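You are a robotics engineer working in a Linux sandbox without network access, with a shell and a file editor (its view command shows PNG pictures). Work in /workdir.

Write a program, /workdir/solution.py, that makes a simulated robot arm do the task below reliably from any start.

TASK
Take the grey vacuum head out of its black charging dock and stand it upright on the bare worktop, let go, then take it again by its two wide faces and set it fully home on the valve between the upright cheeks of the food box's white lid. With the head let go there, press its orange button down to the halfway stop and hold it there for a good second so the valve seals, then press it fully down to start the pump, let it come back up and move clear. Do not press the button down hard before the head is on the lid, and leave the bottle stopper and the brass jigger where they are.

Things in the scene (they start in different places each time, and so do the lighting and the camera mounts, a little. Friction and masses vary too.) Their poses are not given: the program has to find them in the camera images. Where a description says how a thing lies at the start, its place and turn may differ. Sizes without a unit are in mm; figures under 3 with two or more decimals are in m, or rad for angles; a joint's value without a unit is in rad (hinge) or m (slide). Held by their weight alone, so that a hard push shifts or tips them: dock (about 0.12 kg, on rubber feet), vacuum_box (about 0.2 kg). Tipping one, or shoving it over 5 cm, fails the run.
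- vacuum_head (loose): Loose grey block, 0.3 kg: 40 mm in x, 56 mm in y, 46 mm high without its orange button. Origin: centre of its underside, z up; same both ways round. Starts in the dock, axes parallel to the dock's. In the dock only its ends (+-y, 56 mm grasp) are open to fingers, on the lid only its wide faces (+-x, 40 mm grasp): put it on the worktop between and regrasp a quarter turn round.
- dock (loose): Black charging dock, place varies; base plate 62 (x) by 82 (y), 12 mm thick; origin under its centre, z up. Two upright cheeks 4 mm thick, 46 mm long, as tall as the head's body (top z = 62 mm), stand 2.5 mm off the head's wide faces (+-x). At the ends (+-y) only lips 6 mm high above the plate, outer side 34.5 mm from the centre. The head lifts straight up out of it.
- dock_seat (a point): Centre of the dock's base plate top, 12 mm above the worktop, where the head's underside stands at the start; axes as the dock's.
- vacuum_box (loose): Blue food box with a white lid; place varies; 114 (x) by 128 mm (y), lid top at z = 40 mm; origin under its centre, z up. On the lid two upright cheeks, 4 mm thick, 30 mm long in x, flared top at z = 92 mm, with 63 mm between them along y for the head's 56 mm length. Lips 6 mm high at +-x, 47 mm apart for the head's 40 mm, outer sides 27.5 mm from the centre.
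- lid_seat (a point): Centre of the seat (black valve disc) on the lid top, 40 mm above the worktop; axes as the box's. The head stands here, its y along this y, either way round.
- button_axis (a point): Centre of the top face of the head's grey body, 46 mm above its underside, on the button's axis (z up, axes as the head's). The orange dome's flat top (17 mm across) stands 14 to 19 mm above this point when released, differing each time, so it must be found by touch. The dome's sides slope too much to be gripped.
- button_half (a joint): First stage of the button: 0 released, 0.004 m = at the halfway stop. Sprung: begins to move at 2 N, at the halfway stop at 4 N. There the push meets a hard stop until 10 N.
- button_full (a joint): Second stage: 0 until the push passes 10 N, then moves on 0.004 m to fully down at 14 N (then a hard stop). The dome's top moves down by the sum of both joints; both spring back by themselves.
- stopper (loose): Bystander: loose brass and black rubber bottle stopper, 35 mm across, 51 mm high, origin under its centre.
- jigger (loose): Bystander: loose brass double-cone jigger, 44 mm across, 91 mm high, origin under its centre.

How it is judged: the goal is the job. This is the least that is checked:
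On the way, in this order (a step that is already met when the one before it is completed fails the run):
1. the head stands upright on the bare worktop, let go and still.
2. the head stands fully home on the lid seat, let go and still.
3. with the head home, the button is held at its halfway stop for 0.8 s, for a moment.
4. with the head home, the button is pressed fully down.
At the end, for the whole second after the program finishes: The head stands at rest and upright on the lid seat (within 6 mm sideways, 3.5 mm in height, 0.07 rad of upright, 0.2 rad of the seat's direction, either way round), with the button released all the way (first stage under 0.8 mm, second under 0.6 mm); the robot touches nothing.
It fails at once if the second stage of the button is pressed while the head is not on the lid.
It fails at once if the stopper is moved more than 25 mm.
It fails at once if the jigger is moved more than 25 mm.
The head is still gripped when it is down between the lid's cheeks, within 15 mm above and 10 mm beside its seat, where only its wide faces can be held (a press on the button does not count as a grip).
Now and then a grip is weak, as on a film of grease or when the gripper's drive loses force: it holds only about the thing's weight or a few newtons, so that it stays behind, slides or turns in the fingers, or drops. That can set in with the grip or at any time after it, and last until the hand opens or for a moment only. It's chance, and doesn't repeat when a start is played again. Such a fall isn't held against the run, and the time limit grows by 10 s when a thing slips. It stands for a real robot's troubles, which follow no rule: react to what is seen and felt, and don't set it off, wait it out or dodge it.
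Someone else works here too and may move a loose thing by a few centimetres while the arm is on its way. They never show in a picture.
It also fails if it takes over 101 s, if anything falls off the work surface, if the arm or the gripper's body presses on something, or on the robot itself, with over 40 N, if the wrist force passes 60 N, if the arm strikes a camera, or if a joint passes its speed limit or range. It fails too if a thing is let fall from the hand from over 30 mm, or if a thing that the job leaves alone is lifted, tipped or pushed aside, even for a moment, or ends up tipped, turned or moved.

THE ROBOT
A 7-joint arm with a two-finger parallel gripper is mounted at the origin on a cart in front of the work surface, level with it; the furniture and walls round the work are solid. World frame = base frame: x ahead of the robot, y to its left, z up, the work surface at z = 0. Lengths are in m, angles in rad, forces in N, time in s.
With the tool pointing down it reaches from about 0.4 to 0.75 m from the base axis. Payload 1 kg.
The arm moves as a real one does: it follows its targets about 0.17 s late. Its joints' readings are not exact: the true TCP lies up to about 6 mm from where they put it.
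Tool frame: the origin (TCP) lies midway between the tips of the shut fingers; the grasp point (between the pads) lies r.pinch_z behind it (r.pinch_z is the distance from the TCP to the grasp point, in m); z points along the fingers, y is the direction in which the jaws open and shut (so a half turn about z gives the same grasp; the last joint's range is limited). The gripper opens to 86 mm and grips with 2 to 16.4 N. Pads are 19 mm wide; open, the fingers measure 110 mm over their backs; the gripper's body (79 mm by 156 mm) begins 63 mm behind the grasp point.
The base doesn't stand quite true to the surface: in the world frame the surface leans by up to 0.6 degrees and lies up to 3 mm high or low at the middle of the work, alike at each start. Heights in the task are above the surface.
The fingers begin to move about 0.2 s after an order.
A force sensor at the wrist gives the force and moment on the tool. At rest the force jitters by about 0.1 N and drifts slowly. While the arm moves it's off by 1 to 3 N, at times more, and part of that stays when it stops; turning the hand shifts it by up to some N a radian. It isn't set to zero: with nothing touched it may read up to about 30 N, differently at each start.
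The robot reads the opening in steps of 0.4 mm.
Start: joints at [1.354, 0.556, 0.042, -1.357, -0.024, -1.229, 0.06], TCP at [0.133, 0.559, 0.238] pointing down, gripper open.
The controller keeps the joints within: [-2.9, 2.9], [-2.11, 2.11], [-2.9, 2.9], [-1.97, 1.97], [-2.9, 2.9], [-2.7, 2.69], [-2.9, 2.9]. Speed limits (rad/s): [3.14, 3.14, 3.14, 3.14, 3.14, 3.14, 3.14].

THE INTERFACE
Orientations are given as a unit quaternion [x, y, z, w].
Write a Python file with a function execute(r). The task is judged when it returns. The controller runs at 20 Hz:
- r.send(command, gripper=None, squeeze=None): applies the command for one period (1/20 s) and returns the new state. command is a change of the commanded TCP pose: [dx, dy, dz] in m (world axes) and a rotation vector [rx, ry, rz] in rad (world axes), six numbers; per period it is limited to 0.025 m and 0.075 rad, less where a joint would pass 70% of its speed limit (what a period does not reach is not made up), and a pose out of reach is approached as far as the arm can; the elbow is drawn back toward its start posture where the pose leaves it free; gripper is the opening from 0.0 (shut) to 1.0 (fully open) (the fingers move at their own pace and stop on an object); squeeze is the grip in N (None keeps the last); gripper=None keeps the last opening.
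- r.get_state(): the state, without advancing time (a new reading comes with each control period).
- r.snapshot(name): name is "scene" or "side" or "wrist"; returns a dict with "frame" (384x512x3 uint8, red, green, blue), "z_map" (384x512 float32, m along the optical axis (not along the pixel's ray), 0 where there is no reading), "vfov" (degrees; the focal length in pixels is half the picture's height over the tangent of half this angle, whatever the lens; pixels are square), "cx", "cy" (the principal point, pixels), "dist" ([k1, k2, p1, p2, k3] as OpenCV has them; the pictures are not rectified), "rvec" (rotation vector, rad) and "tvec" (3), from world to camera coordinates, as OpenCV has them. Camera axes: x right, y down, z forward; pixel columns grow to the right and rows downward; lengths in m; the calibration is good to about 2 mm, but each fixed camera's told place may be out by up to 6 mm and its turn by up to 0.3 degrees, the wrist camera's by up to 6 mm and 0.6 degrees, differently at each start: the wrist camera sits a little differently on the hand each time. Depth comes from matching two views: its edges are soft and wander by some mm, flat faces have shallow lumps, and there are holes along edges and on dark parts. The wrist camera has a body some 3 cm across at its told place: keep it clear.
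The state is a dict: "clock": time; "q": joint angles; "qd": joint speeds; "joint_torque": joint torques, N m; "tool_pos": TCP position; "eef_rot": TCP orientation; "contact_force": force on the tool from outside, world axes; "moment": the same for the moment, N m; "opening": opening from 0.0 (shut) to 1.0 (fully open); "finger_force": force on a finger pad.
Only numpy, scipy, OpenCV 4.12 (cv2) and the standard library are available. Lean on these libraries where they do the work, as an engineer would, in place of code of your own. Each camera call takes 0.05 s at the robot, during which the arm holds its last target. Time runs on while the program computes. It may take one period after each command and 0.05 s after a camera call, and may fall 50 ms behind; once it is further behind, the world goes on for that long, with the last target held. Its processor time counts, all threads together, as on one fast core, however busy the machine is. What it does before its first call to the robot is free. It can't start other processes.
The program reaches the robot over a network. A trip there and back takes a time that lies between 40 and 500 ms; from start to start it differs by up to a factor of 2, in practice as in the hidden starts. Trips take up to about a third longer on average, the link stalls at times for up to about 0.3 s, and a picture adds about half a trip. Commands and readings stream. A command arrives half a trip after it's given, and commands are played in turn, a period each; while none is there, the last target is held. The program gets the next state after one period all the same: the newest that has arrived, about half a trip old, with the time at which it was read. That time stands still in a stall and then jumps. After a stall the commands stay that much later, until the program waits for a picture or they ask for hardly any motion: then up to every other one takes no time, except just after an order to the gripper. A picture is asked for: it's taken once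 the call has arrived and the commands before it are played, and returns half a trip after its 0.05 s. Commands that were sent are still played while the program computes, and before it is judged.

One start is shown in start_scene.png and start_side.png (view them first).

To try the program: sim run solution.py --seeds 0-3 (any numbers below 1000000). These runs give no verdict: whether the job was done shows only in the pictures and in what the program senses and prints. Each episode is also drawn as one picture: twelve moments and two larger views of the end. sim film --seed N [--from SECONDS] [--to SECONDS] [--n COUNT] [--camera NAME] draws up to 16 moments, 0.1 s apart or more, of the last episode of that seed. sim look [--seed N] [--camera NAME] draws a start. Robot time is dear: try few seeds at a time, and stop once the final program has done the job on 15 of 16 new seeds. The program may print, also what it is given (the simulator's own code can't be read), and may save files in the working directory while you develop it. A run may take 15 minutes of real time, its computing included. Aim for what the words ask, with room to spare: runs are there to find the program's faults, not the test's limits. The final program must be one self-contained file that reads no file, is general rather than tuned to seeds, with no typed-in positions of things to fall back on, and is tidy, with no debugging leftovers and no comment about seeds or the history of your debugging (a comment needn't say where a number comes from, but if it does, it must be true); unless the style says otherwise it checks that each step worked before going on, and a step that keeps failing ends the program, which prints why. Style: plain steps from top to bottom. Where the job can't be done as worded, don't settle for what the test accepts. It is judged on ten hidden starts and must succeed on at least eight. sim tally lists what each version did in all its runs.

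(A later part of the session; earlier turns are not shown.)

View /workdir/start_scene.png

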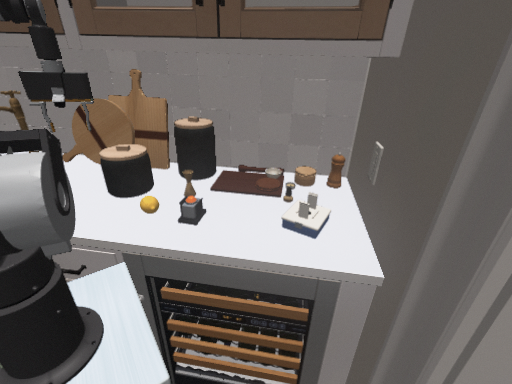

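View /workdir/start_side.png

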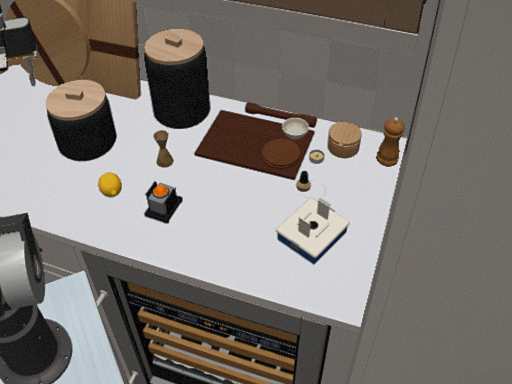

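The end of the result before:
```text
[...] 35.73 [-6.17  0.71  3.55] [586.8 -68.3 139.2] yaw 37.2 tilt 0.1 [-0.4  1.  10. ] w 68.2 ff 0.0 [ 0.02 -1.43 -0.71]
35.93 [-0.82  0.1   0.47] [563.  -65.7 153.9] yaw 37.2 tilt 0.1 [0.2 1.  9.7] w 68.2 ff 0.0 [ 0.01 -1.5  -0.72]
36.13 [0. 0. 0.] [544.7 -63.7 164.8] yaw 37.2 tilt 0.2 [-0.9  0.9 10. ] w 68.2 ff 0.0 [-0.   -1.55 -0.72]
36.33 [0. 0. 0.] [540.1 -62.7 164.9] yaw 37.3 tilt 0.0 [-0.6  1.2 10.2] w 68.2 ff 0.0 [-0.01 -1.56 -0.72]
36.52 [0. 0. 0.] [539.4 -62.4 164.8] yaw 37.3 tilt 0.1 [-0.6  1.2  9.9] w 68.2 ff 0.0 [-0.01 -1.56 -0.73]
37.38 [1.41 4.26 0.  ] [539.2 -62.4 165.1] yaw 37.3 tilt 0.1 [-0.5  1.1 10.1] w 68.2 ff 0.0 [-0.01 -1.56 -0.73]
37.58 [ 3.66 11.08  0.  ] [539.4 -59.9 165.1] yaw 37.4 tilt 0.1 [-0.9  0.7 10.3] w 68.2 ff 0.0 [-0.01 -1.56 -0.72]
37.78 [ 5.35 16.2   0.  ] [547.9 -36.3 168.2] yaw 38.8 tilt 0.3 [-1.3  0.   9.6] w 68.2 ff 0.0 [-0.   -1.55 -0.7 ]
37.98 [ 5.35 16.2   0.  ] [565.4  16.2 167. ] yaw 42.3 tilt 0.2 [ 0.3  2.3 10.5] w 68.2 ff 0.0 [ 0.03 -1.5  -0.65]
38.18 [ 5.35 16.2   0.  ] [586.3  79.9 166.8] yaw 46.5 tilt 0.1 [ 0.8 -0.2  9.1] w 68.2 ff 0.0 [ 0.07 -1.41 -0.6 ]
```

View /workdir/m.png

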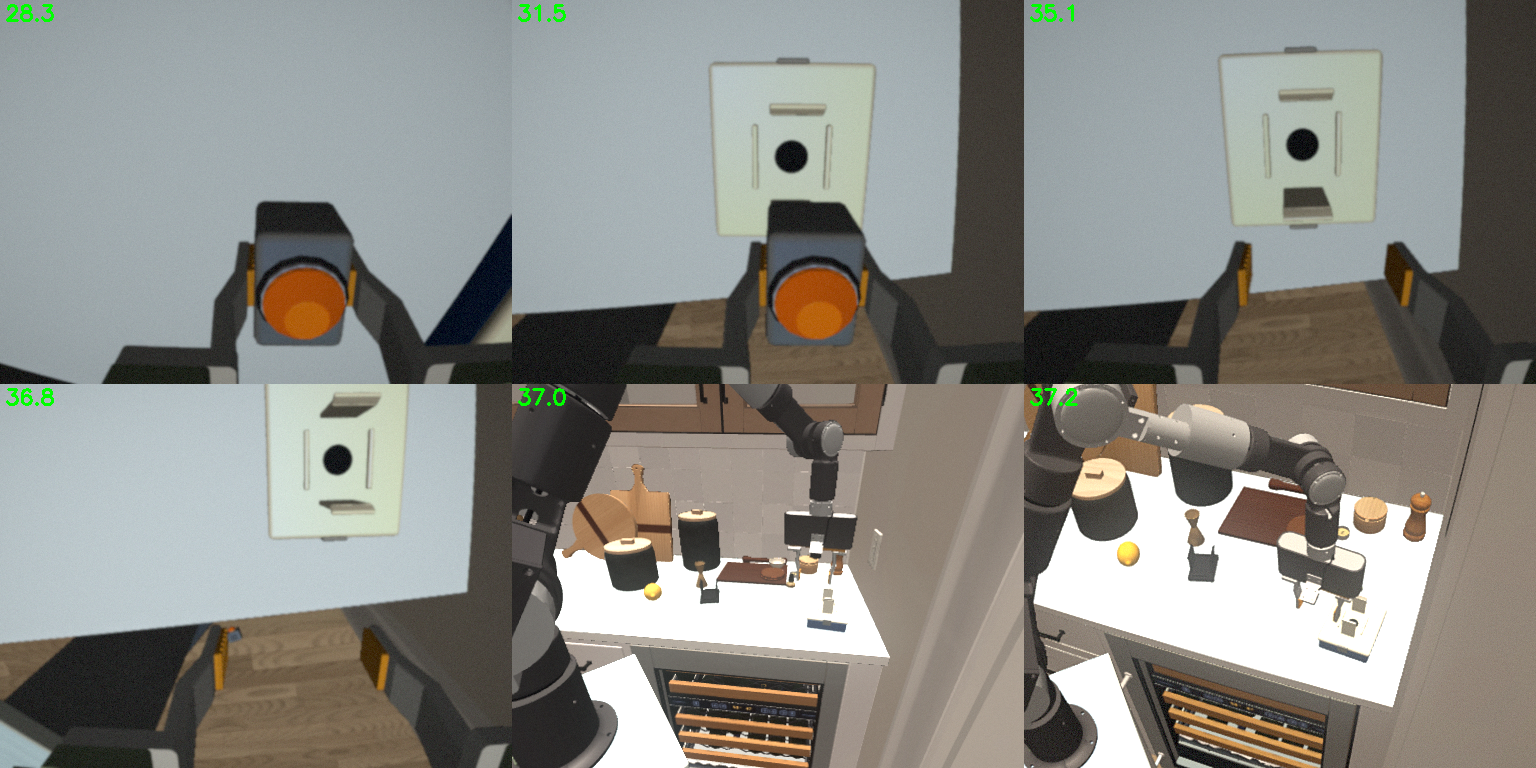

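```bash
cd /workdir; cat > t4.py <<'E'
from rp import *
for f in sorted(glob.glob('logs/*')):
    log,sh=pickle.load(open(f,'rb')); print(f)
    for d in sh[:2]:
        v=View(d,camera_pose(d)); b=find_box_roughly(v); 
        dome=find_dome(v, v.around(np.zeros(2), 0.82) & (v.height < 0.12))
        print('  ',d['name'],b is not None and (b[:3,3]*1e3,round(np.degrees(yaw_of(b))%180)), dome is not None and (np.median(dome,0)*1e3,len(dome)))
log,sh=pickle.load(open('logs/1799218639489.pkl','rb'))
im=np.full((700,1400,3),255,'uint8')
for d,c in ((sh[0],(0,0,0)),(sh[-2],(255,0,0)),(sh[-1],(0,0,255))):
    v=View(d,camera_pose(d));P=v.points[v.valid];P=P[(P[:,2]>.3)&(P[:,0]>.35)]
    u=(P[:,0]+P[:,1])/2**.5;w=(P[:,0]-P[:,1])/2**.5
    for a,b,z in zip(u,w,P[:,2]):
        if .2<b<.52 and a<.65: im[int(np.clip((.7-z)*1750,0,699)),int(np.clip((a-.25)*1750,0,699))]=c
        if .43<z<.56: im[int(np.clip((.65-a)*1750,0,699)),700+int(np.clip((b-.25)*1750,0,699))]=c
for k in range(8): cv2.line(im,(0,int(k*87.5)),(1400,int(k*87.5)),(0,200,0))
for k in range(16): cv2.line(im,(int(k*87.5),0),(int(k*87.5),700),(0,200,0))
print(sh[-1]['s']['tool_pos']@[[.7071,.7071,0],[.7071,-.7071,0],[0,0,1]]*1e3)
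cv2.imwrite('m2.png',im)
d=sh[1];v=View(d,camera_pose(d));z=cv2.applyColorMap(np.clip((v.height+.01)/.1*255,0,255).astype('uint8'),cv2.COLORMAP_TURBO);z[~v.valid]=0
cv2.imwrite('m.png',cv2.resize(np.hstack([d['frame'][150:350,250:450,::-1],z[150:350,250:450]]),None,fx=3,fy=3,interpolation=0))
E
python3 t4.py
```

View /workdir/m.png

View /workdir/m2.png

```text
logs/1799218243178.pkl
   scene (array([644.5, -48. ,  40. ]), 148) (array([392.2, 147.5,  75.3]), 41)
   side (array([660.2, -33.2,  40. ]), 149) (array([394.6, 159.3,  66.9]), 160)
logs/1799218386933.pkl
   scene (array([430.3, 228.4,  40. ]), 127) (array([636.4, -89.1,  65.7]), 66)
   side (array([439. , 243.8,  40. ]), 125) (array([641.8, -86.9,  63.6]), 185)
logs/1799218492776.pkl
   scene (array([636.3, -20.2,  40. ]), 106) (array([350. , 245. ,  70.8]), 46)
   side (array([655.5,  -6. ,  40. ]), 108) (array([359.2, 250.3,  75. ]), 142)
logs/1799218593210.pkl
   scene (array([652.4, -51.1,  40. ]), 126) (array([384.8, 210. ,  68.1]), 42)
   side (array([663.3, -45.4,  40. ]), 122) (array([389. , 215.4,  72.1]), 143)
logs/1799218593924.pkl
   scene (array([624.9, -41.4,  40. ]), 159) (array([424.5, 272.7,  75.6]), 29)
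   side (array([642.3, -38.2,  40. ]), 157) (array([432.3, 275. ,  78.2]), 128)
logs/1799218595896.pkl
   scene (array([629.1, -87.4,  40. ]), 112) (array([386. , 211. ,  70.6]), 41)
   side (array([647.7, -81.8,  40. ]), 114) (array([391.4, 211.8,  68.7]), 134)
logs/1799218598640.pkl
   scene (array([616.9, -37.1,  40. ]), 154) False
   side (array([637. , -33.6,  40. ]), 149) (array([451.7, 236. ,  65.3]), 128)
logs/1799218639489.pkl
   scene (array([606.5, -69.1,  40. ]), 127) (array([420. , 276.7,  65.1]), 23)
   side False (array([421.7, 275.6,  71.3]), 118)
logs/1799218660376.pkl
   scene (array([362.8, 239.1,  40. ]), 152) (array([628.2, -46.1,  66.1]), 39)
   side (array([370.6, 255.8,  40. ]), 152) (array([633.5, -35.9,  66.6]), 149)
[337.1 425.4 165.1]
```

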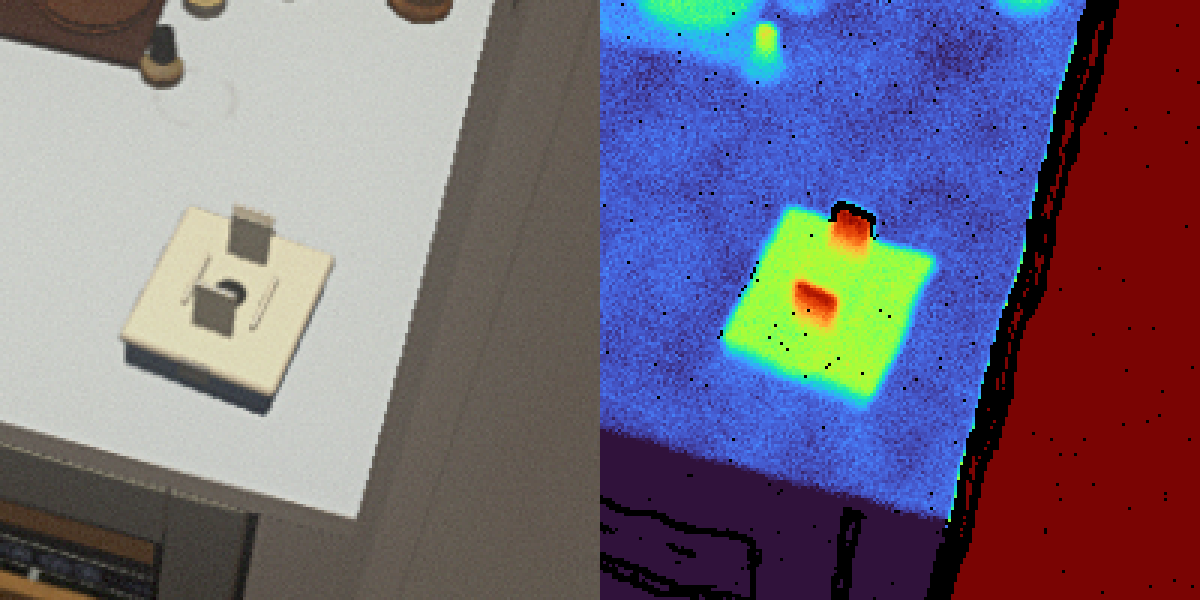

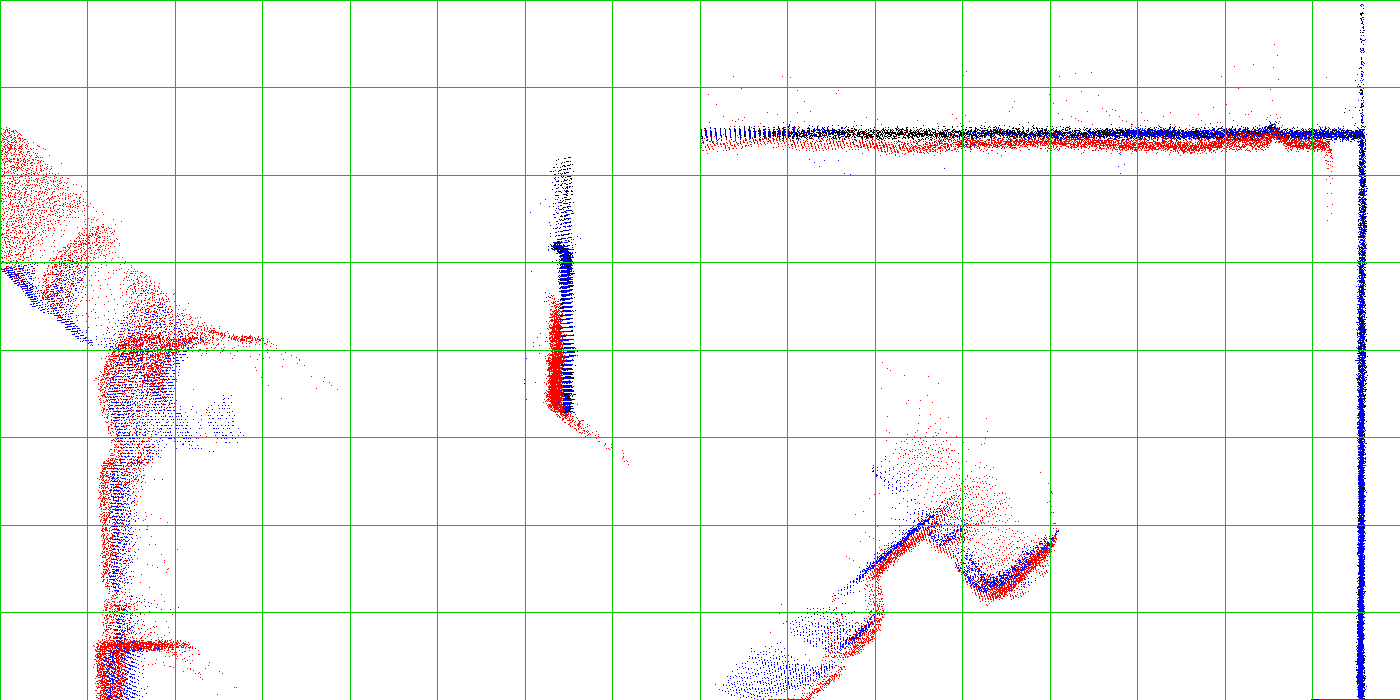

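```bash
cd /workdir; python3 - <<'E'
s=open('solution.py').read()
def rep(a,b):
    global s
    assert a in s,a
    s=s.replace(a,b)
def between(a,b,new):
    global s
    i=s.index(a);j=s.index(b,i) if b else len(s);s=s[:i]+new+s[j:]
between("PAD_FRONT =","\n# The moves",'''PINCH = 0.0115                   # from the fingertips back to the middle of the pads
PAD_MARK = np.array([0.0095, 0.001, -0.0275])   # the shut pads' front edge and visible upper end
''')
rep("np.array([front - PAD_FRONT, middle, back - PAD_BACK])","np.array([front, middle, back]) - PAD_MARK")
between("HOVER =","TURN_SPEED",'''HOVER = 0.082                    # fingertips above the head's underside for a close look
TRAVEL_HEIGHT = 0.120            # fingertips above the cheeks and bystanders, wrist below the cupboard
SWING_RADIUS = 0.46              # near enough to the base for a raised wrist to clear the cupboard
FAST, LOADED, CAREFUL, SLOW = 0.35, 0.22, 0.07, 0.015   # top speeds, m/s
''')
rep("FULL_PUSH = 16.5","FULL_PUSH = 16.0")

rep('''def fit(distances, pose):
    """Refine a pose, and the dome's height, until distances(pose, dome) vanish, outliers apart."""
    def residuals(x):
        return np.r_[distances(moved(pose, x), DOME_HEIGHT + x[6]), 0.002 * x[3:6], 0.05 * x[6]]
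''','''def fit(distances, pose, size):
    """Refine a pose and one uncertain size until distances(pose, size) vanish, outliers apart."""
    def residuals(x):
        return np.r_[distances(moved(pose, x), size + x[6]), 0.002 * x[3:6], 0.05 * x[6]]
''')
rep("return moved(pose, x), DOME_HEIGHT + x[6]","return moved(pose, x), size + x[6]")
rep("shape(local(pose, sample), dome), guess))","shape(local(pose, sample), dome), guess, DOME_HEIGHT))")
between("def find_lid","class Surroundings",'''def find_lid(view, near, head=None):
    """The pose of the lid seat near a given place in a wrist view; None if it is not there."""
    region = view.around(near, 0.18) & (view.height > 0.025) & (view.height < 0.082)
    if head is not None:
        region[region] = head_shape(local(head.pose, view.points[region]), head.dome) > 0.0025
    flat = region & (np.abs(view.height - LID_SEAT) < 0.004)
    labels, count = ndimage.label(cv2.morphologyEx(flat.astype(np.uint8), cv2.MORPH_CLOSE, np.ones((5, 5))))
    if count == 0:
        return None
    top = labels == np.bincount(labels[flat]).argmax()
    beside_worktop = cv2.dilate((view.valid & (view.height < 0.008)).astype(np.uint8), np.ones((13, 13))) > 0
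    outline = view.points[top & flat & ~ndimage.binary_erosion(top) & beside_worktop]
    if len(outline) < 100:
        return None
    top_points = view.points[top & flat]
    (x, y), _, angle = cv2.minAreaRect(top_points[:, :2].astype(np.float32))
    centre = np.array([x, y, np.median(top_points[:, 2])])
    standing = thinned(view.points[region & ~flat & view.around(centre, 0.055)], 600)
    points = np.vstack([standing, thinned(top_points, 400)])

    def distances(pose, inset):
        to_outline = (np.abs(local(pose, outline)[:, :2]) - LID_HALF_SIZE).max(1) + inset
        return np.r_[lid_shape(local(pose, points), local(pose, view.eye)), to_outline]

    guesses = [upright(centre, np.radians(angle + quarter)) @ pose_of((dx, dy, 0)) for quarter in (0, 90)
               for dx in np.arange(-0.012, 0.013, 0.004) for dy in np.arange(-0.028, 0.029, 0.004)]
    pose, inset = fit(distances, max(guesses, key=lambda guess: agreement(distances(guess, 0.001), 0.003)), 0.001)
    fitting = np.abs(distances(pose, inset)) < 0.002
    good = fitting[len(points):].mean() > 0.6 and fitting[:len(standing)].sum() > max(20, 0.4 * len(standing))
    return pose if good and abs(inset) < 0.004 and tilt_of(pose) < 0.06 else None


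def find_box_roughly(view):
    """The lid seat in a fixed camera's view: the largest patch at the lid's height, and its cheeks."""
    flat = view.points[view.around(np.zeros(2), REACH) & (np.abs(view.height - LID_SEAT) < 0.008)][:, :2]
    cells = np.unique(np.round(flat / 0.008), axis=0) * 0.008
    if len(cells) < 100:
        return None
    neighbours = cKDTree(cells).query_ball_point(cells, 0.055, return_length=True)
    centre = cells[neighbours.argmax()]
    for _ in range(3):
        centre = cells[np.linalg.norm(cells - centre, axis=1) < 0.085].mean(0)
    cheeks = view.points[view.around(centre, 0.055) & (np.abs(view.height - 0.072) < 0.02)][:, :2]
    if neighbours.max() < 90 or len(cheeks) < 10:
        return None
    along = np.linalg.eigh(np.cov(cheeks.T))[1][:, 1]
    return upright(np.r_[centre, LID_SEAT], np.arctan2(along[1], along[0]) + np.pi / 2)


def find_button_roughly(view, near, reach):
    dome = find_dome(view, view.around(near, reach) & view.around(np.zeros(2), REACH) & (view.height < 0.12))
    return None if dome is None else np.median(dome, axis=0)


''')
rep("LID_CHEEK_TOP = 0.092\n","LID_HALF_SIZE = np.array([0.057, 0.064])\nLID_CHEEK_TOP = 0.092\n")
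rep("# The moves\n","# The moves\nREACH = 0.82                     # things are looked for this far from the base\n")
rep("def order_width(self, width):","def order_width(self, width, squeeze=SQUEEZE):")
rep("squeeze=SQUEEZE)\n\n    def wait_for","squeeze=squeeze)\n\n    def wait_for")
between("    def creep(","    def rise_to(",'''    def creep(self, speed, reach, done):
        """Go slowly down until done(), pausing while no fresh readings come; False if reach runs out."""
        floor = self.target[2, 3] - reach
        while not done():
            if self.target[2, 3] < floor:
                return False
            fresh = self.state["clock"] > self.recent[-3]["clock"]
            self.send(np.r_[-speed * PERIOD * fresh * UP, 0, 0, 0])
        return True

    def lower_to_touch(self, reach):
        """Go down until what is held rests on something, but no further than reach."""
        self.settle()
        unloaded = self.force()[2]
        if self.creep(0.006, reach, lambda: self.force(2)[2] - unloaded > 2.5):
            self.move(at_height(self.target, self.pose[2, 3]))

''')
rep("self.recent = [self.state]","self.recent = [self.state] * 3")
rep("        self.mount = None\n","        self.told_mount = None   # the wrist camera in the tool frame, as told and as found\n        self.mount = None\n")
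rep('''    def fixed_view(self, name):
        asked_at = self.robot.get_state()["clock"]
        shot = self.robot.snapshot(name)
        self.delay = min(self.delay, self.robot.get_state()["clock"] - asked_at)
        return View(shot, camera_pose(shot))
''','''    def fixed_views(self):
        """The two fixed cameras' views, the better one last; the wait for them times the network."""
        shots, times = [], [self.robot.get_state()["clock"]]
        for name in ("scene", "side"):
            shots.append(self.robot.snapshot(name))
            times.append(self.robot.get_state()["clock"])
        self.delay = np.clip(np.diff(times).mean(), 0.15, 0.7)
        return [View(shot, camera_pose(shot)) for shot in shots]
''')
between("# ---------------------------------------------------------------- the steps",None,'''# ---------------------------------------------------------------- the steps

def first_found(results):
    return next((result for result in results if result is not None), None)


class Job:
    """What is known about the scene, and the things the arm does in it."""

    def __init__(self, robot):
        self.arm = Arm(robot)
        self.surroundings = None
        self.view = None         # the latest wrist view
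        self.head = None         # where the head was last seen or put
        self.in_hand = None      # the held head's pose in the tool frame
        self.lid = None          # where the lid seat was last seen

    def report(self, text):
        print(f"{self.arm.state['clock']:5.1f} s  {text}")

    # Seeing

    def see_head(self):
        """Update the free head's pose from a new wrist view; False if it is not in the view."""
        self.view = self.arm.look()
        self.surroundings.update(self.view)
        head = find_head(self.view, self.head.pose[:3, 3], reach=0.2)
        self.head = head or self.head
        return head is not None

    def see_held_head(self):
        """Update where the head sits in the hand from a new wrist view; False if it is not made out."""
        self.view = self.arm.look()
        expected = Head(self.view.tool @ self.in_hand, self.head.dome)
        head = find_held_head(self.view, expected)
        self.head = head or expected
        self.in_hand = np.linalg.inv(self.view.tool) @ self.head.pose
        self.surroundings.update(self.view, self.head)
        return head is not None

    def see_lid(self):
        """Update the lid's pose from the latest wrist view; False if it is not in the view."""
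        lid = find_lid(self.view, self.lid[:3, 3], self.head)
        self.lid = first_found([lid, self.lid])
        return lid is not None

    def see_head_home(self):
        """Whether a new wrist view shows the head standing fully home on the lid."""
        if not self.see_head():
            return False
        self.see_lid()
        seen = np.linalg.inv(self.lid) @ self.head.pose
        return (np.abs(seen[:2, 3]).max() < 0.005 and abs(seen[2, 3]) < 0.002
                and tilt_of(seen) < 0.05 and abs(wrapped(yaw_of(seen), np.pi)) < 0.15)

    def stands_on_worktop(self):
        return tilt_of(self.head.pose) < 0.08 and abs(self.view.height_of(self.head.pose[:3, 3])) < 0.005

    def has_toppled(self):
        return tilt_of(self.head.pose) > 0.7

    def in_the_way(self, faces):
        """How much the latest view shows where the fingers would go beside a pair of faces; 0 if free."""
        grip = self.grip_pose(faces)
        seen = local(grip, self.view.points[self.view.around(grip[:3, 3], 0.07)])
        gap = np.abs(seen[:, 1]) - HEAD_SIZE[faces] / 2
        blocked = (gap > 0.003) & (gap < 0.024) & (np.abs(seen[:, 0]) < 0.013) & (seen[:, 2] < 0.004) & (seen[:, 2] > -0.055)
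        return blocked.sum() // 50

    # Moving the empty hand

    def travel_to(self, position, z, yaws=None):
        """Bring the hand over a place, pointing down, at the best of the given yaws."""
        arm = self.arm
        if yaws is None:
            yaws = yaw_of(arm.target) + np.radians(np.arange(0, 360, 15))
        goal = hand_down(np.r_[position[:2], z], self.surroundings.best_yaw(position, yaws, yaw_of(arm.target)))
        if np.linalg.norm(arm.target[:2, 3] - position[:2]) > 0.04 or self.stands_near_tall_things():
            arm.rise_to(TRAVEL_HEIGHT)
            arm.move(at_height(goal, max(z, TRAVEL_HEIGHT)))
        arm.rise_to(z)
        arm.move(goal)

    def stands_near_tall_things(self):
        """Whether the fingers could brush something if the hand turned at its present height."""
        position = self.arm.target[:3, 3]
        return self.surroundings.highest_between(position, position) > position[2] - 0.006

    def search_head(self):
        """Look for the head where it was last, then the other way round, then with the fixed cameras."""
        place = self.head.pose[:3, 3]
        self.travel_to(place, TRAVEL_HEIGHT)
        if self.see_head():
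            return
        self.travel_to(place, TRAVEL_HEIGHT, yaw_of(self.arm.target) + np.radians(np.arange(105, 256, 15)))
        if self.see_head():
            return
        button = first_found(find_button_roughly(view, place, 0.25) for view in self.arm.fixed_views()[::-1])
        if button is not None:
            self.head = Head(upright(button, 0.0), self.head.dome)
            self.travel_to(button, TRAVEL_HEIGHT)
            if self.see_head():
                return
        raise StepFailed("the head is nowhere to be seen")

    def grip_pose(self, faces):
        """The hand's pose, pointing down, for a pair of faces; a toppled head is taken next to its button."""
        pose = self.head.pose
        across = np.arctan2(pose[1, faces], pose[0, faces]) + np.pi / 2
        present = yaw_of(self.arm.target)
        if self.has_toppled():
            position = pose[:3, 3] + 0.038 * pose[:3, 2]
        else:
            position = pose[:3, 3] + (GRIP_HEIGHT + PINCH) * pose[:3, 2] - PINCH * UP
        return hand_down(position, present + wrapped(across - present, np.pi))

    def is_lined_up(self, faces):
        """Whether the latest view was taken from just above the grip, and the hand is still there."""
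        error = difference(self.view.tool, self.grip_pose(faces))
        unmoved = np.linalg.norm(self.view.tool[:3, 3] - self.arm.target[:3, 3]) < 0.004
        return unmoved and np.linalg.norm(error[:2]) < 0.008 and abs(error[2]) < HOVER and abs(error[5]) < 0.12

    def hover_over_head(self, faces):
        """Bring the jaws in line with a pair of faces, until a fresh view agrees."""
        for _ in range(TRIES):
            grip = self.grip_pose(faces)
            self.travel_to(grip[:3, 3], grip[2, 3] + HOVER - GRIP_HEIGHT, yaw_of(grip) + np.array([0, np.pi]))
            if not self.see_head():
                raise Mishap("the head is not where it was")
            if self.is_lined_up(faces):
                return
        raise Mishap("the head does not stay in one place")

    def grip(self, faces, squeeze=SQUEEZE):
        arm = self.arm
        arm.order_width(HEAD_SIZE[faces] + 0.028)
        if not self.is_lined_up(faces):
            self.hover_over_head(faces)
        grip = self.grip_pose(faces)
        arm.move(at_height(grip, arm.target[2, 3] - 0.006))
        arm.move(grip, CAREFUL, guarded=True)
        arm.settle()
        if np.linalg.norm(arm.pose[:3, 3] - grip[:3, 3]) > 0.006:
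            raise Mishap("the hand cannot reach the head")
        arm.order_width(0.0, squeeze)
        arm.wait_for_fingers()
        if abs(arm.width - HEAD_SIZE[faces]) > 0.003:
            raise Mishap(f"the jaws stopped at {1000 * arm.width:.0f} mm")
        self.in_hand = np.linalg.inv(arm.pose) @ self.head.pose

    # Moving the head

    def pick_up(self, faces):
        """Grip the head by a pair of faces, lift it a little and see that it came along."""
        arm = self.arm
        self.grip(faces)
        arm.held_width = arm.width
        depth = self.in_hand[2, 3]
        arm.move(raised(arm.target, 0.010), SLOW)
        seen = self.see_held_head()
        slide = self.in_hand[2, 3] - depth
        if not seen or slide > 0.005:
            arm.lower_to_touch(max(0.010 - slide, 0.0))
            arm.held_width = None
            raise Mishap("the head did not come up with the hand")

    def hand_for(self, head_pose):
        """The hand's pose that brings the held head to a pose."""
        return head_pose @ np.linalg.inv(self.in_hand)

    def carry_to(self, place, above):
        """Lift the head over what is in the way and bring it above a place."""
        arm = self.arm
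        start = (arm.target @ self.in_hand)[:3, 3]
        ground = start[2] - self.view.height_of(start)
        obstacle = min(self.surroundings.highest_between(start, place[:3, 3]), LID_CHEEK_TOP)
        z = max(ground + obstacle + 0.012, place[2, 3] + above)
        arm.rise_to(arm.target[2, 3] + z - start[2], 1.5 * CAREFUL)
        arm.move(self.hand_for(at_height(place, z)), LOADED)

    def set_down(self, place):
        """Lower the held head until it rests on a place, then let go."""
        self.arm.move(self.hand_for(raised(place, 0.002)), CAREFUL, guarded=True)
        self.arm.lower_to_touch(0.008)
        self.head = Head(place, self.head.dome)
        self.let_go()

    def let_go(self):
        """Open the jaws and draw the hand straight up."""
        arm = self.arm
        arm.order_width(min(max(arm.width, HEAD_SIZE[0]), HEAD_SIZE[1]) + 0.028)
        arm.wait_for_fingers()
        arm.rise_to(min(arm.target[2, 3] + HOVER - GRIP_HEIGHT, LID_SEAT + HOVER), 1.5 * CAREFUL)

    def put_on_bare_spot(self):
        yaw = yaw_of(self.head.pose)
        for _ in range(TRIES):
            spot = self.surroundings.bare_spot(self.head.pose[:3, 3], self.lid[:3, 3])
            spot[2] -= self.view.height_of(spot)
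            expected_room = self.surroundings.room_at(spot)
            self.carry_to(upright(spot, yaw), 0.03)
            self.see_held_head()
            if self.surroundings.room_at(spot) > min(expected_room - 0.01, 0.07):
                spot[2] -= self.view.height_of(spot)
                self.set_down(upright(spot, yaw))
                return
        raise StepFailed("no spot on the worktop stays free for the head")

    def seat_pose(self):
        """The head's pose on the seat, the way round that is nearer to how it is now."""
        yaw = yaw_of(self.head.pose)
        return upright(self.lid[:3, 3], yaw + wrapped(yaw_of(self.lid) - yaw, np.pi))

    def line_up_with_seat(self, height):
        """Bring the held head to a height straight above the seat, by seeing both in one view."""
        arm = self.arm
        for _ in range(TRIES):
            if not (self.see_held_head() and self.see_lid()):
                continue
            error = difference(self.head.pose, self.seat_pose())
            goal = self.hand_for(raised(self.seat_pose(), height))
            if np.linalg.norm(error[:2]) > 0.005 and height < OVER_CHEEKS:
                break
            arm.rise_to(goal[2, 3], CAREFUL)
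            arm.move(goal, LOADED)
            if np.linalg.norm(error[:2]) < 0.012 and np.linalg.norm(error[3:]) < 0.12:
                arm.settle()
                return True
        return False

    def put_on_seat(self):
        arm = self.arm
        for _ in range(TRIES):
            yaws = yaw_of(self.lid) + np.array([-0.5, 0.5]) * np.pi
            turn = self.surroundings.best_yaw(self.lid[:3, 3], yaws, yaw_of(arm.target)) - yaw_of(arm.target)
            self.carry_to(upright(self.lid[:3, 3], yaw_of(self.head.pose) + turn), OVER_CHEEKS)
            if not self.line_up_with_seat(OVER_CHEEKS):
                self.lid = first_found([*map(find_box_roughly, arm.fixed_views()[::-1]), self.lid])
                continue
            arm.move(self.hand_for(raised(self.seat_pose(), OVER_LIPS)), CAREFUL, guarded=True)
            if self.line_up_with_seat(OVER_LIPS):
                self.set_down(self.seat_pose())
                return
        raise Mishap("the head does not line up with the seat")

    def right_head(self):
        """Stand a toppled head up: pinch its button end lightly and swing it over its lower edge."""
        arm = self.arm
        faces = int(np.abs(self.head.pose[2, :2]).argmin())
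        if self.in_the_way(faces):
            raise StepFailed("the head has toppled where the fingers cannot get round it")
        self.grip(faces, PIVOT_SQUEEZE)
        pose, start = self.head.pose, arm.target
        edge = pose[:3, 3] - HEAD_SIZE[1 - faces] / 2 * UP
        pinch = start[:3, 3] + 0.008 * UP - edge
        hinge = np.cross(pose[:3, 2], UP)
        for angle in np.linspace(0, tilt_of(pose), 50):
            swung = Rotation.from_rotvec(angle * hinge / np.linalg.norm(hinge)).apply(pinch)
            arm.send(difference(arm.target, pose_of(swung - pinch) @ start))
        arm.settle()
        self.let_go()
        self.search_head()

    def recover(self, mishap):
        """After a mishap: put down what is still held, open the hand and find the head again."""
        arm = self.arm
        self.report(f"{mishap}; trying again")
        for _ in range(TRIES):
            if arm.held_width is None:
                break
            try:
                self.put_on_bare_spot()
            except Mishap as further:
                self.report(further)
        if arm.held_width is not None:
            raise StepFailed("the head cannot be put down")
        self.head = Head(upright(arm.pose[:3, 3], 0.0), self.head.dome)
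        self.let_go()
        self.search_head()

    # The job

    def survey(self):
        """Find the head and the box roughly, map the worktop and calibrate the wrist camera."""
        arm = self.arm
        arm.order_width(0.0)
        for _ in range(TRIES):
            views = arm.fixed_views()
            button = first_found(find_button_roughly(view, np.zeros(2), REACH) for view in views[::-1])
            self.lid = first_found(map(find_box_roughly, views[::-1]))
            if button is not None and self.lid is not None:
                break
        else:
            raise StepFailed("the fixed cameras do not show the head and the box")
        self.head = Head(upright(button, 0.0), DOME_HEIGHT)
        self.surroundings = Surroundings(views)

        arm.wait_for_fingers()
        if not any(arm.calibrate() for _ in range(TRIES)):
            raise StepFailed("the wrist camera does not show the finger pads")
        arm.order_width(FULL_OPENING)

    def approach(self):
        """Swing in over the tall kitchen things, come down to the travel height and find the head."""
        arm = self.arm
        start, goal = (np.arctan2(pose[1, 3], pose[0, 3]) for pose in (arm.target, self.head.pose))
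        bearing = max(goal, start - 0.8)
        place = SWING_RADIUS * np.array([np.cos(bearing), np.sin(bearing)])
        arm.move(hand_down(np.r_[place, arm.target[2, 3] - 0.02], yaw_of(arm.target)))
        arm.move(at_height(arm.target, TRAVEL_HEIGHT))
        self.search_head()

    def stand_head_on_worktop(self):
        """Take the head by whichever faces are free and stand it where its wide faces can be gripped."""
        for _ in range(TRIES):
            try:
                if self.has_toppled():
                    self.right_head()
                else:
                    self.pick_up(min((ENDS, WIDE_FACES), key=self.in_the_way))
                    self.put_on_bare_spot()
                    self.hover_over_head(WIDE_FACES)
            except Mishap as mishap:
                self.recover(mishap)
            if self.stands_on_worktop() and not self.in_the_way(WIDE_FACES):
                self.report("the head stands on the worktop")
                return
        raise StepFailed("the head could not be stood on the worktop")

    def seat_head_on_lid(self):
        """Take the head by its wide faces, set it between the cheeks and see that it is home."""
        for _ in range(TRIES):
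            if self.has_toppled() or self.in_the_way(WIDE_FACES):
                self.stand_head_on_worktop()
            try:
                self.pick_up(WIDE_FACES)
                self.put_on_seat()
                if not self.see_head_home():
                    raise Mishap("the head is not fully home")
                self.report("the head is home on the lid")
                return
            except Mishap as mishap:
                self.recover(mishap)
        raise StepFailed("the head could not be set home on the lid")

    def work_button(self):
        """Press the button with the shut fingers, let it up and see that the head is still home."""
        arm = self.arm
        for _ in range(TRIES):
            try:
                self.press_button()
                pressed = True
            except Mishap as mishap:
                self.report(f"{mishap}; trying again")
                pressed = False
            arm.move(raised(arm.target, 0.012), SLOW)
            arm.rise_to(self.head.pose[2, 3] + HOVER, CAREFUL)
            arm.order_width(HEAD_SIZE[WIDE_FACES] + 0.028)
            arm.wait_for_fingers()
            if not (self.see_head_home() or self.see_head_home()):
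                self.search_head()
                self.seat_head_on_lid()
            elif pressed:
                return
        raise StepFailed("the button could not be worked")

    def press_button(self):
        """Find the button by touch, hold it at the halfway stop, then press it fully down."""
        arm = self.arm
        top = self.head.pose[:3, 3] + (HEAD_SIZE[2] + self.head.dome) * self.head.pose[:3, 2]
        arm.order_width(0.0)
        arm.wait_for_fingers()
        arm.move(hand_down(top + 0.004 * UP, yaw_of(arm.target)), CAREFUL, guarded=True)
        arm.wait(0.7)
        unloaded = arm.force(6)[2]

        def push():
            return arm.force(2)[2] - unloaded

        if not arm.creep(0.003, 0.010, lambda: push() > 1.3):
            raise Mishap("the button was not felt")
        touch = arm.pose[2, 3]
        print('touch', round(1e3 * (touch - top[2]), 1))

        def travel():
            return touch - arm.pose[2, 3]

        arm.creep(0.004, arm.target[2, 3] - (touch - STAGE), lambda: push() > HALF_PUSH[0])
        if not arm.creep(0.0012, 0.004, lambda: push() > HALF_PUSH[0] + 0.5):
            raise Mishap("the halfway stop was not felt")
        began = steady_since = arm.state["clock"]
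        while arm.state["clock"] < steady_since + SEAL_TIME:
            if HALF_PUSH[0] < push() < HALF_PUSH[1] and abs(travel() - STAGE) < 0.0012:
                arm.send()
                continue
            if arm.state["clock"] > began + 5.0:
                raise Mishap("the button does not stay at its halfway stop")
            arm.send(np.r_[0.0008 * PERIOD * np.sign(push() - np.mean(HALF_PUSH)) * UP, 0, 0, 0])
            steady_since = arm.state["clock"]
        self.report(f"held the halfway stop: {1000 * travel():.1f} mm, {push():.1f} N")

        arm.creep(0.006, 0.015, lambda: push() > 12.0)
        stopped = arm.creep(0.003, 0.010, lambda: push() > FULL_PUSH)
        arm.wait(0.4)
        if not stopped or travel() < 2 * STAGE - 0.001:
            raise Mishap("the button did not go fully down")
        self.report(f"pressed fully down: {1000 * travel():.1f} mm, {push():.1f} N")

    def move_clear(self):
        """Draw the open hand back toward the base, away from the head."""
        arm = self.arm
        outward = np.r_[arm.target[:2, 3] / np.linalg.norm(arm.target[:2, 3]), 0.0]
        arm.move(pose_of(0.02 * UP - 0.03 * outward) @ arm.target)
        arm.settle()
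        self.report("done")


def execute(r):
    job = Job(r)
    try:
        job.survey()
        job.approach()
        job.stand_head_on_worktop()
        job.seat_head_on_lid()
        job.work_button()
        job.move_clear()
    except StepFailed as reason:
        job.report(f"stopped: {reason}")
''')
rep('''        if error is not None and np.abs(error).max() < 0.012:
            self.mount = pose_of(-error) @ self.told_mount
''','''        if error is None or np.abs(error).max() > 0.012:
            return False
        self.mount = pose_of(-error) @ self.told_mount
        return True
''')
rep("SQUEEZE = 16.4\n","SQUEEZE = 16.4\nPIVOT_SQUEEZE = 3.0              # light enough for the head to turn between the pads\n")
rep("SWING_RADIUS =","OVER_CHEEKS = LID_CHEEK_TOP - LID_SEAT + 0.012   # the head's underside above the seat\nOVER_LIPS = 0.018\nSWING_RADIUS =")
rep("        distance, angle = np.linalg.norm(change[:3]), np.linalg.norm(change[3:])\n","        distance, angle = np.linalg.norm(change[:3]), np.linalg.norm(change[3:])\n        if distance < 1e-4 and angle < 1e-3:\n            return\n")
open('solution.py','w').write(s)
E
cat > t5.py <<'E'
from rp import *
import solution
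for f in sorted(glob.glob('logs/*')):
    log,sh=pickle.load(open(f,'rb')); print(f)
    for d in sh[:2]:
        v=View(d,camera_pose(d)); b=find_box_roughly(v)
        print('  ',d['name'],b is not None and (b[:3,3]*1e3,round(np.degrees(yaw_of(b))%180)))
    for v in views(f):
        if np.linalg.norm(v.tool[:2,3]-b[:2,3])>.09: continue
        if v.s['finger_force']>1:
            h=find_held_head(v,Head(v.tool@pose_of((0,0,.016),(np.pi,0,0))@upright((0,0,0),np.pi/2),.0163))
        else: h=find_head(v,v.tool[:3,3],.2)
        t=time.time();l=find_lid(v,b[:3,3],h)
        print('     ',round(v.s['clock'],1),None if l is None else (l[:3,3]*1e3,np.degrees([yaw_of(l)%np.pi,tilt_of(l)])),round(time.time()-t,2), h and np.degrees(yaw_of(h.pose)%np.pi).round(1))
E
OMP_NUM_THREADS=1 python3 t5.py
python3 -c "
import cv2,numpy as np
from scipy import ndimage
for i in list(range(1,7))+list(range(8,32)):
    im=cv2.imread(f'pics/look_{i}.png')[...,::-1].copy();h=cv2.cvtColor(im,cv2.COLOR_RGB2HSV)[...,0];f=im.astype(float)
    viv=(f[...,0]-f[...,1])/(f[...,0]+40);m=(h<18)&(viv>.25);m[:165]=0;m[300:]=0;m[:,:130]=0
    l,n=ndimage.label(m);c=np.bincount(l[m]);k=np.argsort(-c)[:2]
    print(i,[(c[j],np.median(viv[l==j]).round(2),np.median(h[l==j]),np.median(f[l==j][:,0])) for j in k if j and c[j]>10])
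" | sed 's/np.[a-z0-9]*//g'
```

```text
logs/1799218243178.pkl
   scene (array([649.1, -41.6,  40. ]), 149)
   side (array([663.7, -29.5,  40. ]), 149)
logs/1799218386933.pkl
   scene (array([435.7, 233.5,  40. ]), 131)
   side (array([441.1, 250.8,  40. ]), 125)
      31.1 (array([443.4, 253.6,  42.4]), array([129.6,   0.8])) 0.1 125.6
      32.5 (array([443.1, 253.8,  42.3]), array([129.6,   0.9])) 0.1 128.2
      34.3 (array([443.1, 253.7,  42.1]), array([129.8,   1. ])) 0.11 128.8
      38.5 (array([443.3, 253.9,  42.4]), array([129.4,   0.7])) 0.1 129.6
      40.9 (array([443.3, 254. ,  42.4]), array([129.5,   0.8])) 0.1 129.6
      42.7 (array([442.9, 253.9,  42.7]), array([129.5,   0.5])) 0.09 129.2
      44.8 (array([443. , 254.4,  42.5]), array([129.8,   0.6])) 0.09 129.6
      47.1 (array([443. , 254.4,  42.4]), array([129.7,   0.7])) 0.1 129.4
      48.8 (array([442.4, 254.5,  42.6]), array([129.4,   0.5])) 0.1 129.2
      51.3 (array([443.2, 254.2,  42.4]), array([129.6,   0.6])) 0.1 129.6
logs/1799218492776.pkl
   scene (array([643.3, -15.8,  40. ]), 111)
   side (array([658.6,  -0.1,  40. ]), 109)
      27.4 (array([676.9, -19. ,  39.3]), array([108.8,   0.2])) 0.1 108.2
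      28.9 (array([676.8, -19. ,  39. ]), array([108.8,   0.5])) 0.1 110.2
      30.7 (array([676.6, -19. ,  38.9]), array([109.2,   0.8])) 0.1 109.2
      34.9 (array([677.5, -19. ,  39. ]), array([108.8,   0.4])) 0.1 109.3
logs/1799218593210.pkl
   scene (array([659.8, -44.4,  40. ]), 125)
   side (array([666.7, -40.3,  40. ]), 123)
      27.4 (array([675.3, -42.2,  39.1]), array([124. ,   0.4])) 0.11 122.2
      28.4 (array([675.3, -42.1,  39. ]), array([124.3,   0.6])) 0.1 126.5
      30.2 (array([675.2, -42.5,  38.8]), array([124.5,   0.9])) 0.1 122.1
      34.4 (array([676. , -42.3,  39.1]), array([124.2,   0.5])) 0.1 123.9
      45.6 (array([672. , -44.2,  39.1]), array([124.2,   0.5])) 0.1 124.3
logs/1799218593924.pkl
   scene (array([630.2, -35.3,  40. ]), 156)
   side (array([646.1, -32.4,  40. ]), 158)
      29.1 (array([646.4, -35.4,  39. ]), array([155.7,   0.5])) 0.1 156.7
      31.2 (array([646.6, -35.3,  39. ]), array([156.1,   0.9])) 0.11 155.7
      35.5 (array([646.3, -35.3,  39.1]), array([155.7,   0.5])) 0.1 156.2
      46.6 (array([643.3, -36.9,  39.2]), array([155.7,   0.6])) 0.1 156.1
logs/1799218595896.pkl
   scene (array([637.8, -81.2,  40. ]), 117)
   side (array([650.9, -77.3,  40. ]), 115)
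      28.4 (array([655.1, -75.8,  39.2]), array([116.2,   0.6])) 0.09 115.0
      29.5 (array([655. , -75.7,  39.1]), array([116.5,   0.6])) 0.09 118.1
      31.4 (array([654.9, -75.7,  38.9]), array([116.3,   0.8])) 0.11 115.7
      35.7 (array([655.2, -75.6,  39.2]), array([116.3,   0.4])) 0.1 117.3
      46.8 (array([653.3, -76.2,  39.2]), array([116.1,   0.6])) 0.1 116.1
logs/1799218598640.pkl
   scene (array([621.1, -31. ,  40. ]), 151)
   side (array([641.2, -28.4,  40. ]), 149)
      28.6 (array([629.9,  -7.1,  39.4]), array([149.3,   0.5])) 0.1 148.4
      30.0 (array([629.4,  -6.7,  39.3]), array([149.2,   0.8])) 0.1 151.6
      31.9 (array([629.7,  -6.8,  39.3]), array([149.3,   0.9])) 0.09 149.7
      36.2 (array([629.4,  -6.6,  39.3]), array([148.9,   0.6])) 0.1 149.7
      47.3 (array([626.3,  -6.2,  39.4]), array([149.3,   0.6])) 0.1 149.5
logs/1799218639489.pkl
   scene (array([614.7, -61.4,  40. ]), 127)
   side (array([620.7, -60.1,  40. ]), 128)
      31.5 (array([635.3, -43.7,  39.2]), array([127.2,   0.2])) 0.1 126.3
      35.1 (array([641.9, -40.1,  39.1]), array([129.2,   0.4])) 0.1 None
      36.8 (array([641.7, -40.3,  39.7]), array([129.2,   0.1])) 0.09 None
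logs/1799218660376.pkl
   scene (array([368.3, 248. ,  40. ]), 152)
   side (array([371.4, 262.1,  40. ]), 152)
      39.2 (array([378.4, 261.3,  42.2]), array([153.1,   0.4])) 0.1 151.6
      40.5 (array([378.6, 261. ,  42.1]), array([153.7,   0.6])) 0.1 154.4
      42.4 (array([378.5, 261.1,  42.1]), array([153.5,   0.8])) 0.11 151.8
      47.2 (array([378.6, 261. ,  42.2]), array([153.3,   0.5])) 0.1 154.3
      58.0 (array([376.4, 260.6,  42.2]), array([153.2,   0.5])) 0.09 154.1
1 [((185), (0.45), (13.0), (196.0))]
2 [((413), (0.29), (9.0), (70.0)), ((149), (0.42), (13.0), (172.0))]
3 [((213), (0.3), (8.0), (63.0)), ((129), (0.45), (12.0), (180.0))]
4 [((133), (0.4), (10.0), (210.0))]
5 [((255), (0.28), (8.0), (60.0)), ((144), (0.44), (13.0), (213.0))]
6 [((115), (0.41), (14.0), (177.0)), ((101), (0.29), (7.0), (55.0))]
8 [((157), (0.37), (11.0), (229.0))]
9 [((89), (0.41), (10.0), (207.0))]
10 [((150), (0.39), (11.0), (222.0))]
11 [((140), (0.38), (10.0), (194.0))]
12 [((146), (0.32), (10.0), (157.5))]
13 [((422), (0.29), (8.0), (62.0)), ((166), (0.43), (14.0), (195.0))]
14 [((443), (0.29), (9.0), (61.0)), ((142), (0.45), (13.0), (196.5))]
15 [((159), (0.29), (8.0), (57.0)), ((133), (0.43), (13.0), (170.0))]
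16 [((380), (0.29), (9.0), (64.0)), ((165), (0.44), (13.0), (215.0))]
17 [((138), (0.45), (13.0), (215.0))]
18 [((140), (0.46), (12.0), (173.5)), ((72), (0.29), (9.0), (57.0))]
19 [((156), (0.46), (13.0), (192.0)), ((145), (0.3), (8.0), (67.0))]
20 [((172), (0.43), (13.0), (158.0)), ((155), (0.28), (9.0), (53.0))]
21 [((441), (0.29), (9.0), (61.0)), ((176), (0.42), (14.0), (190.5))]
22 [((576), (0.29), (9.0), (67.0)), ((155), (0.43), (14.0), (227.0))]
23 [((137), (0.37), (10.0), (192.0))]
24 [((86), (0.3), (9.0), (63.0)), ((61), (0.41), (12.0), (124.0))]
25 [((508), (0.28), (9.0), (69.0)), ((127), (0.41), (14.0), (225.0))]
26 [((144), (0.39), (10.0), (191.5))]
27 [((849), (0.29), (10.0), (65.0)), ((140), (0.41), (14.0), (221.0))]
28 [((203), (0.29), (8.0), (64.0)), ((169), (0.44), (13.0), (174.0))]
29 [((227), (0.29), (8.0), (66.0)), ((148), (0.43), (13.0), (184.5))]
30 [((146), (0.4), (10.0), (190.0))]
31 [((120), (0.42), (14.0), (183.0)), ((63), (0.29), (8.0), (55.0))]
```

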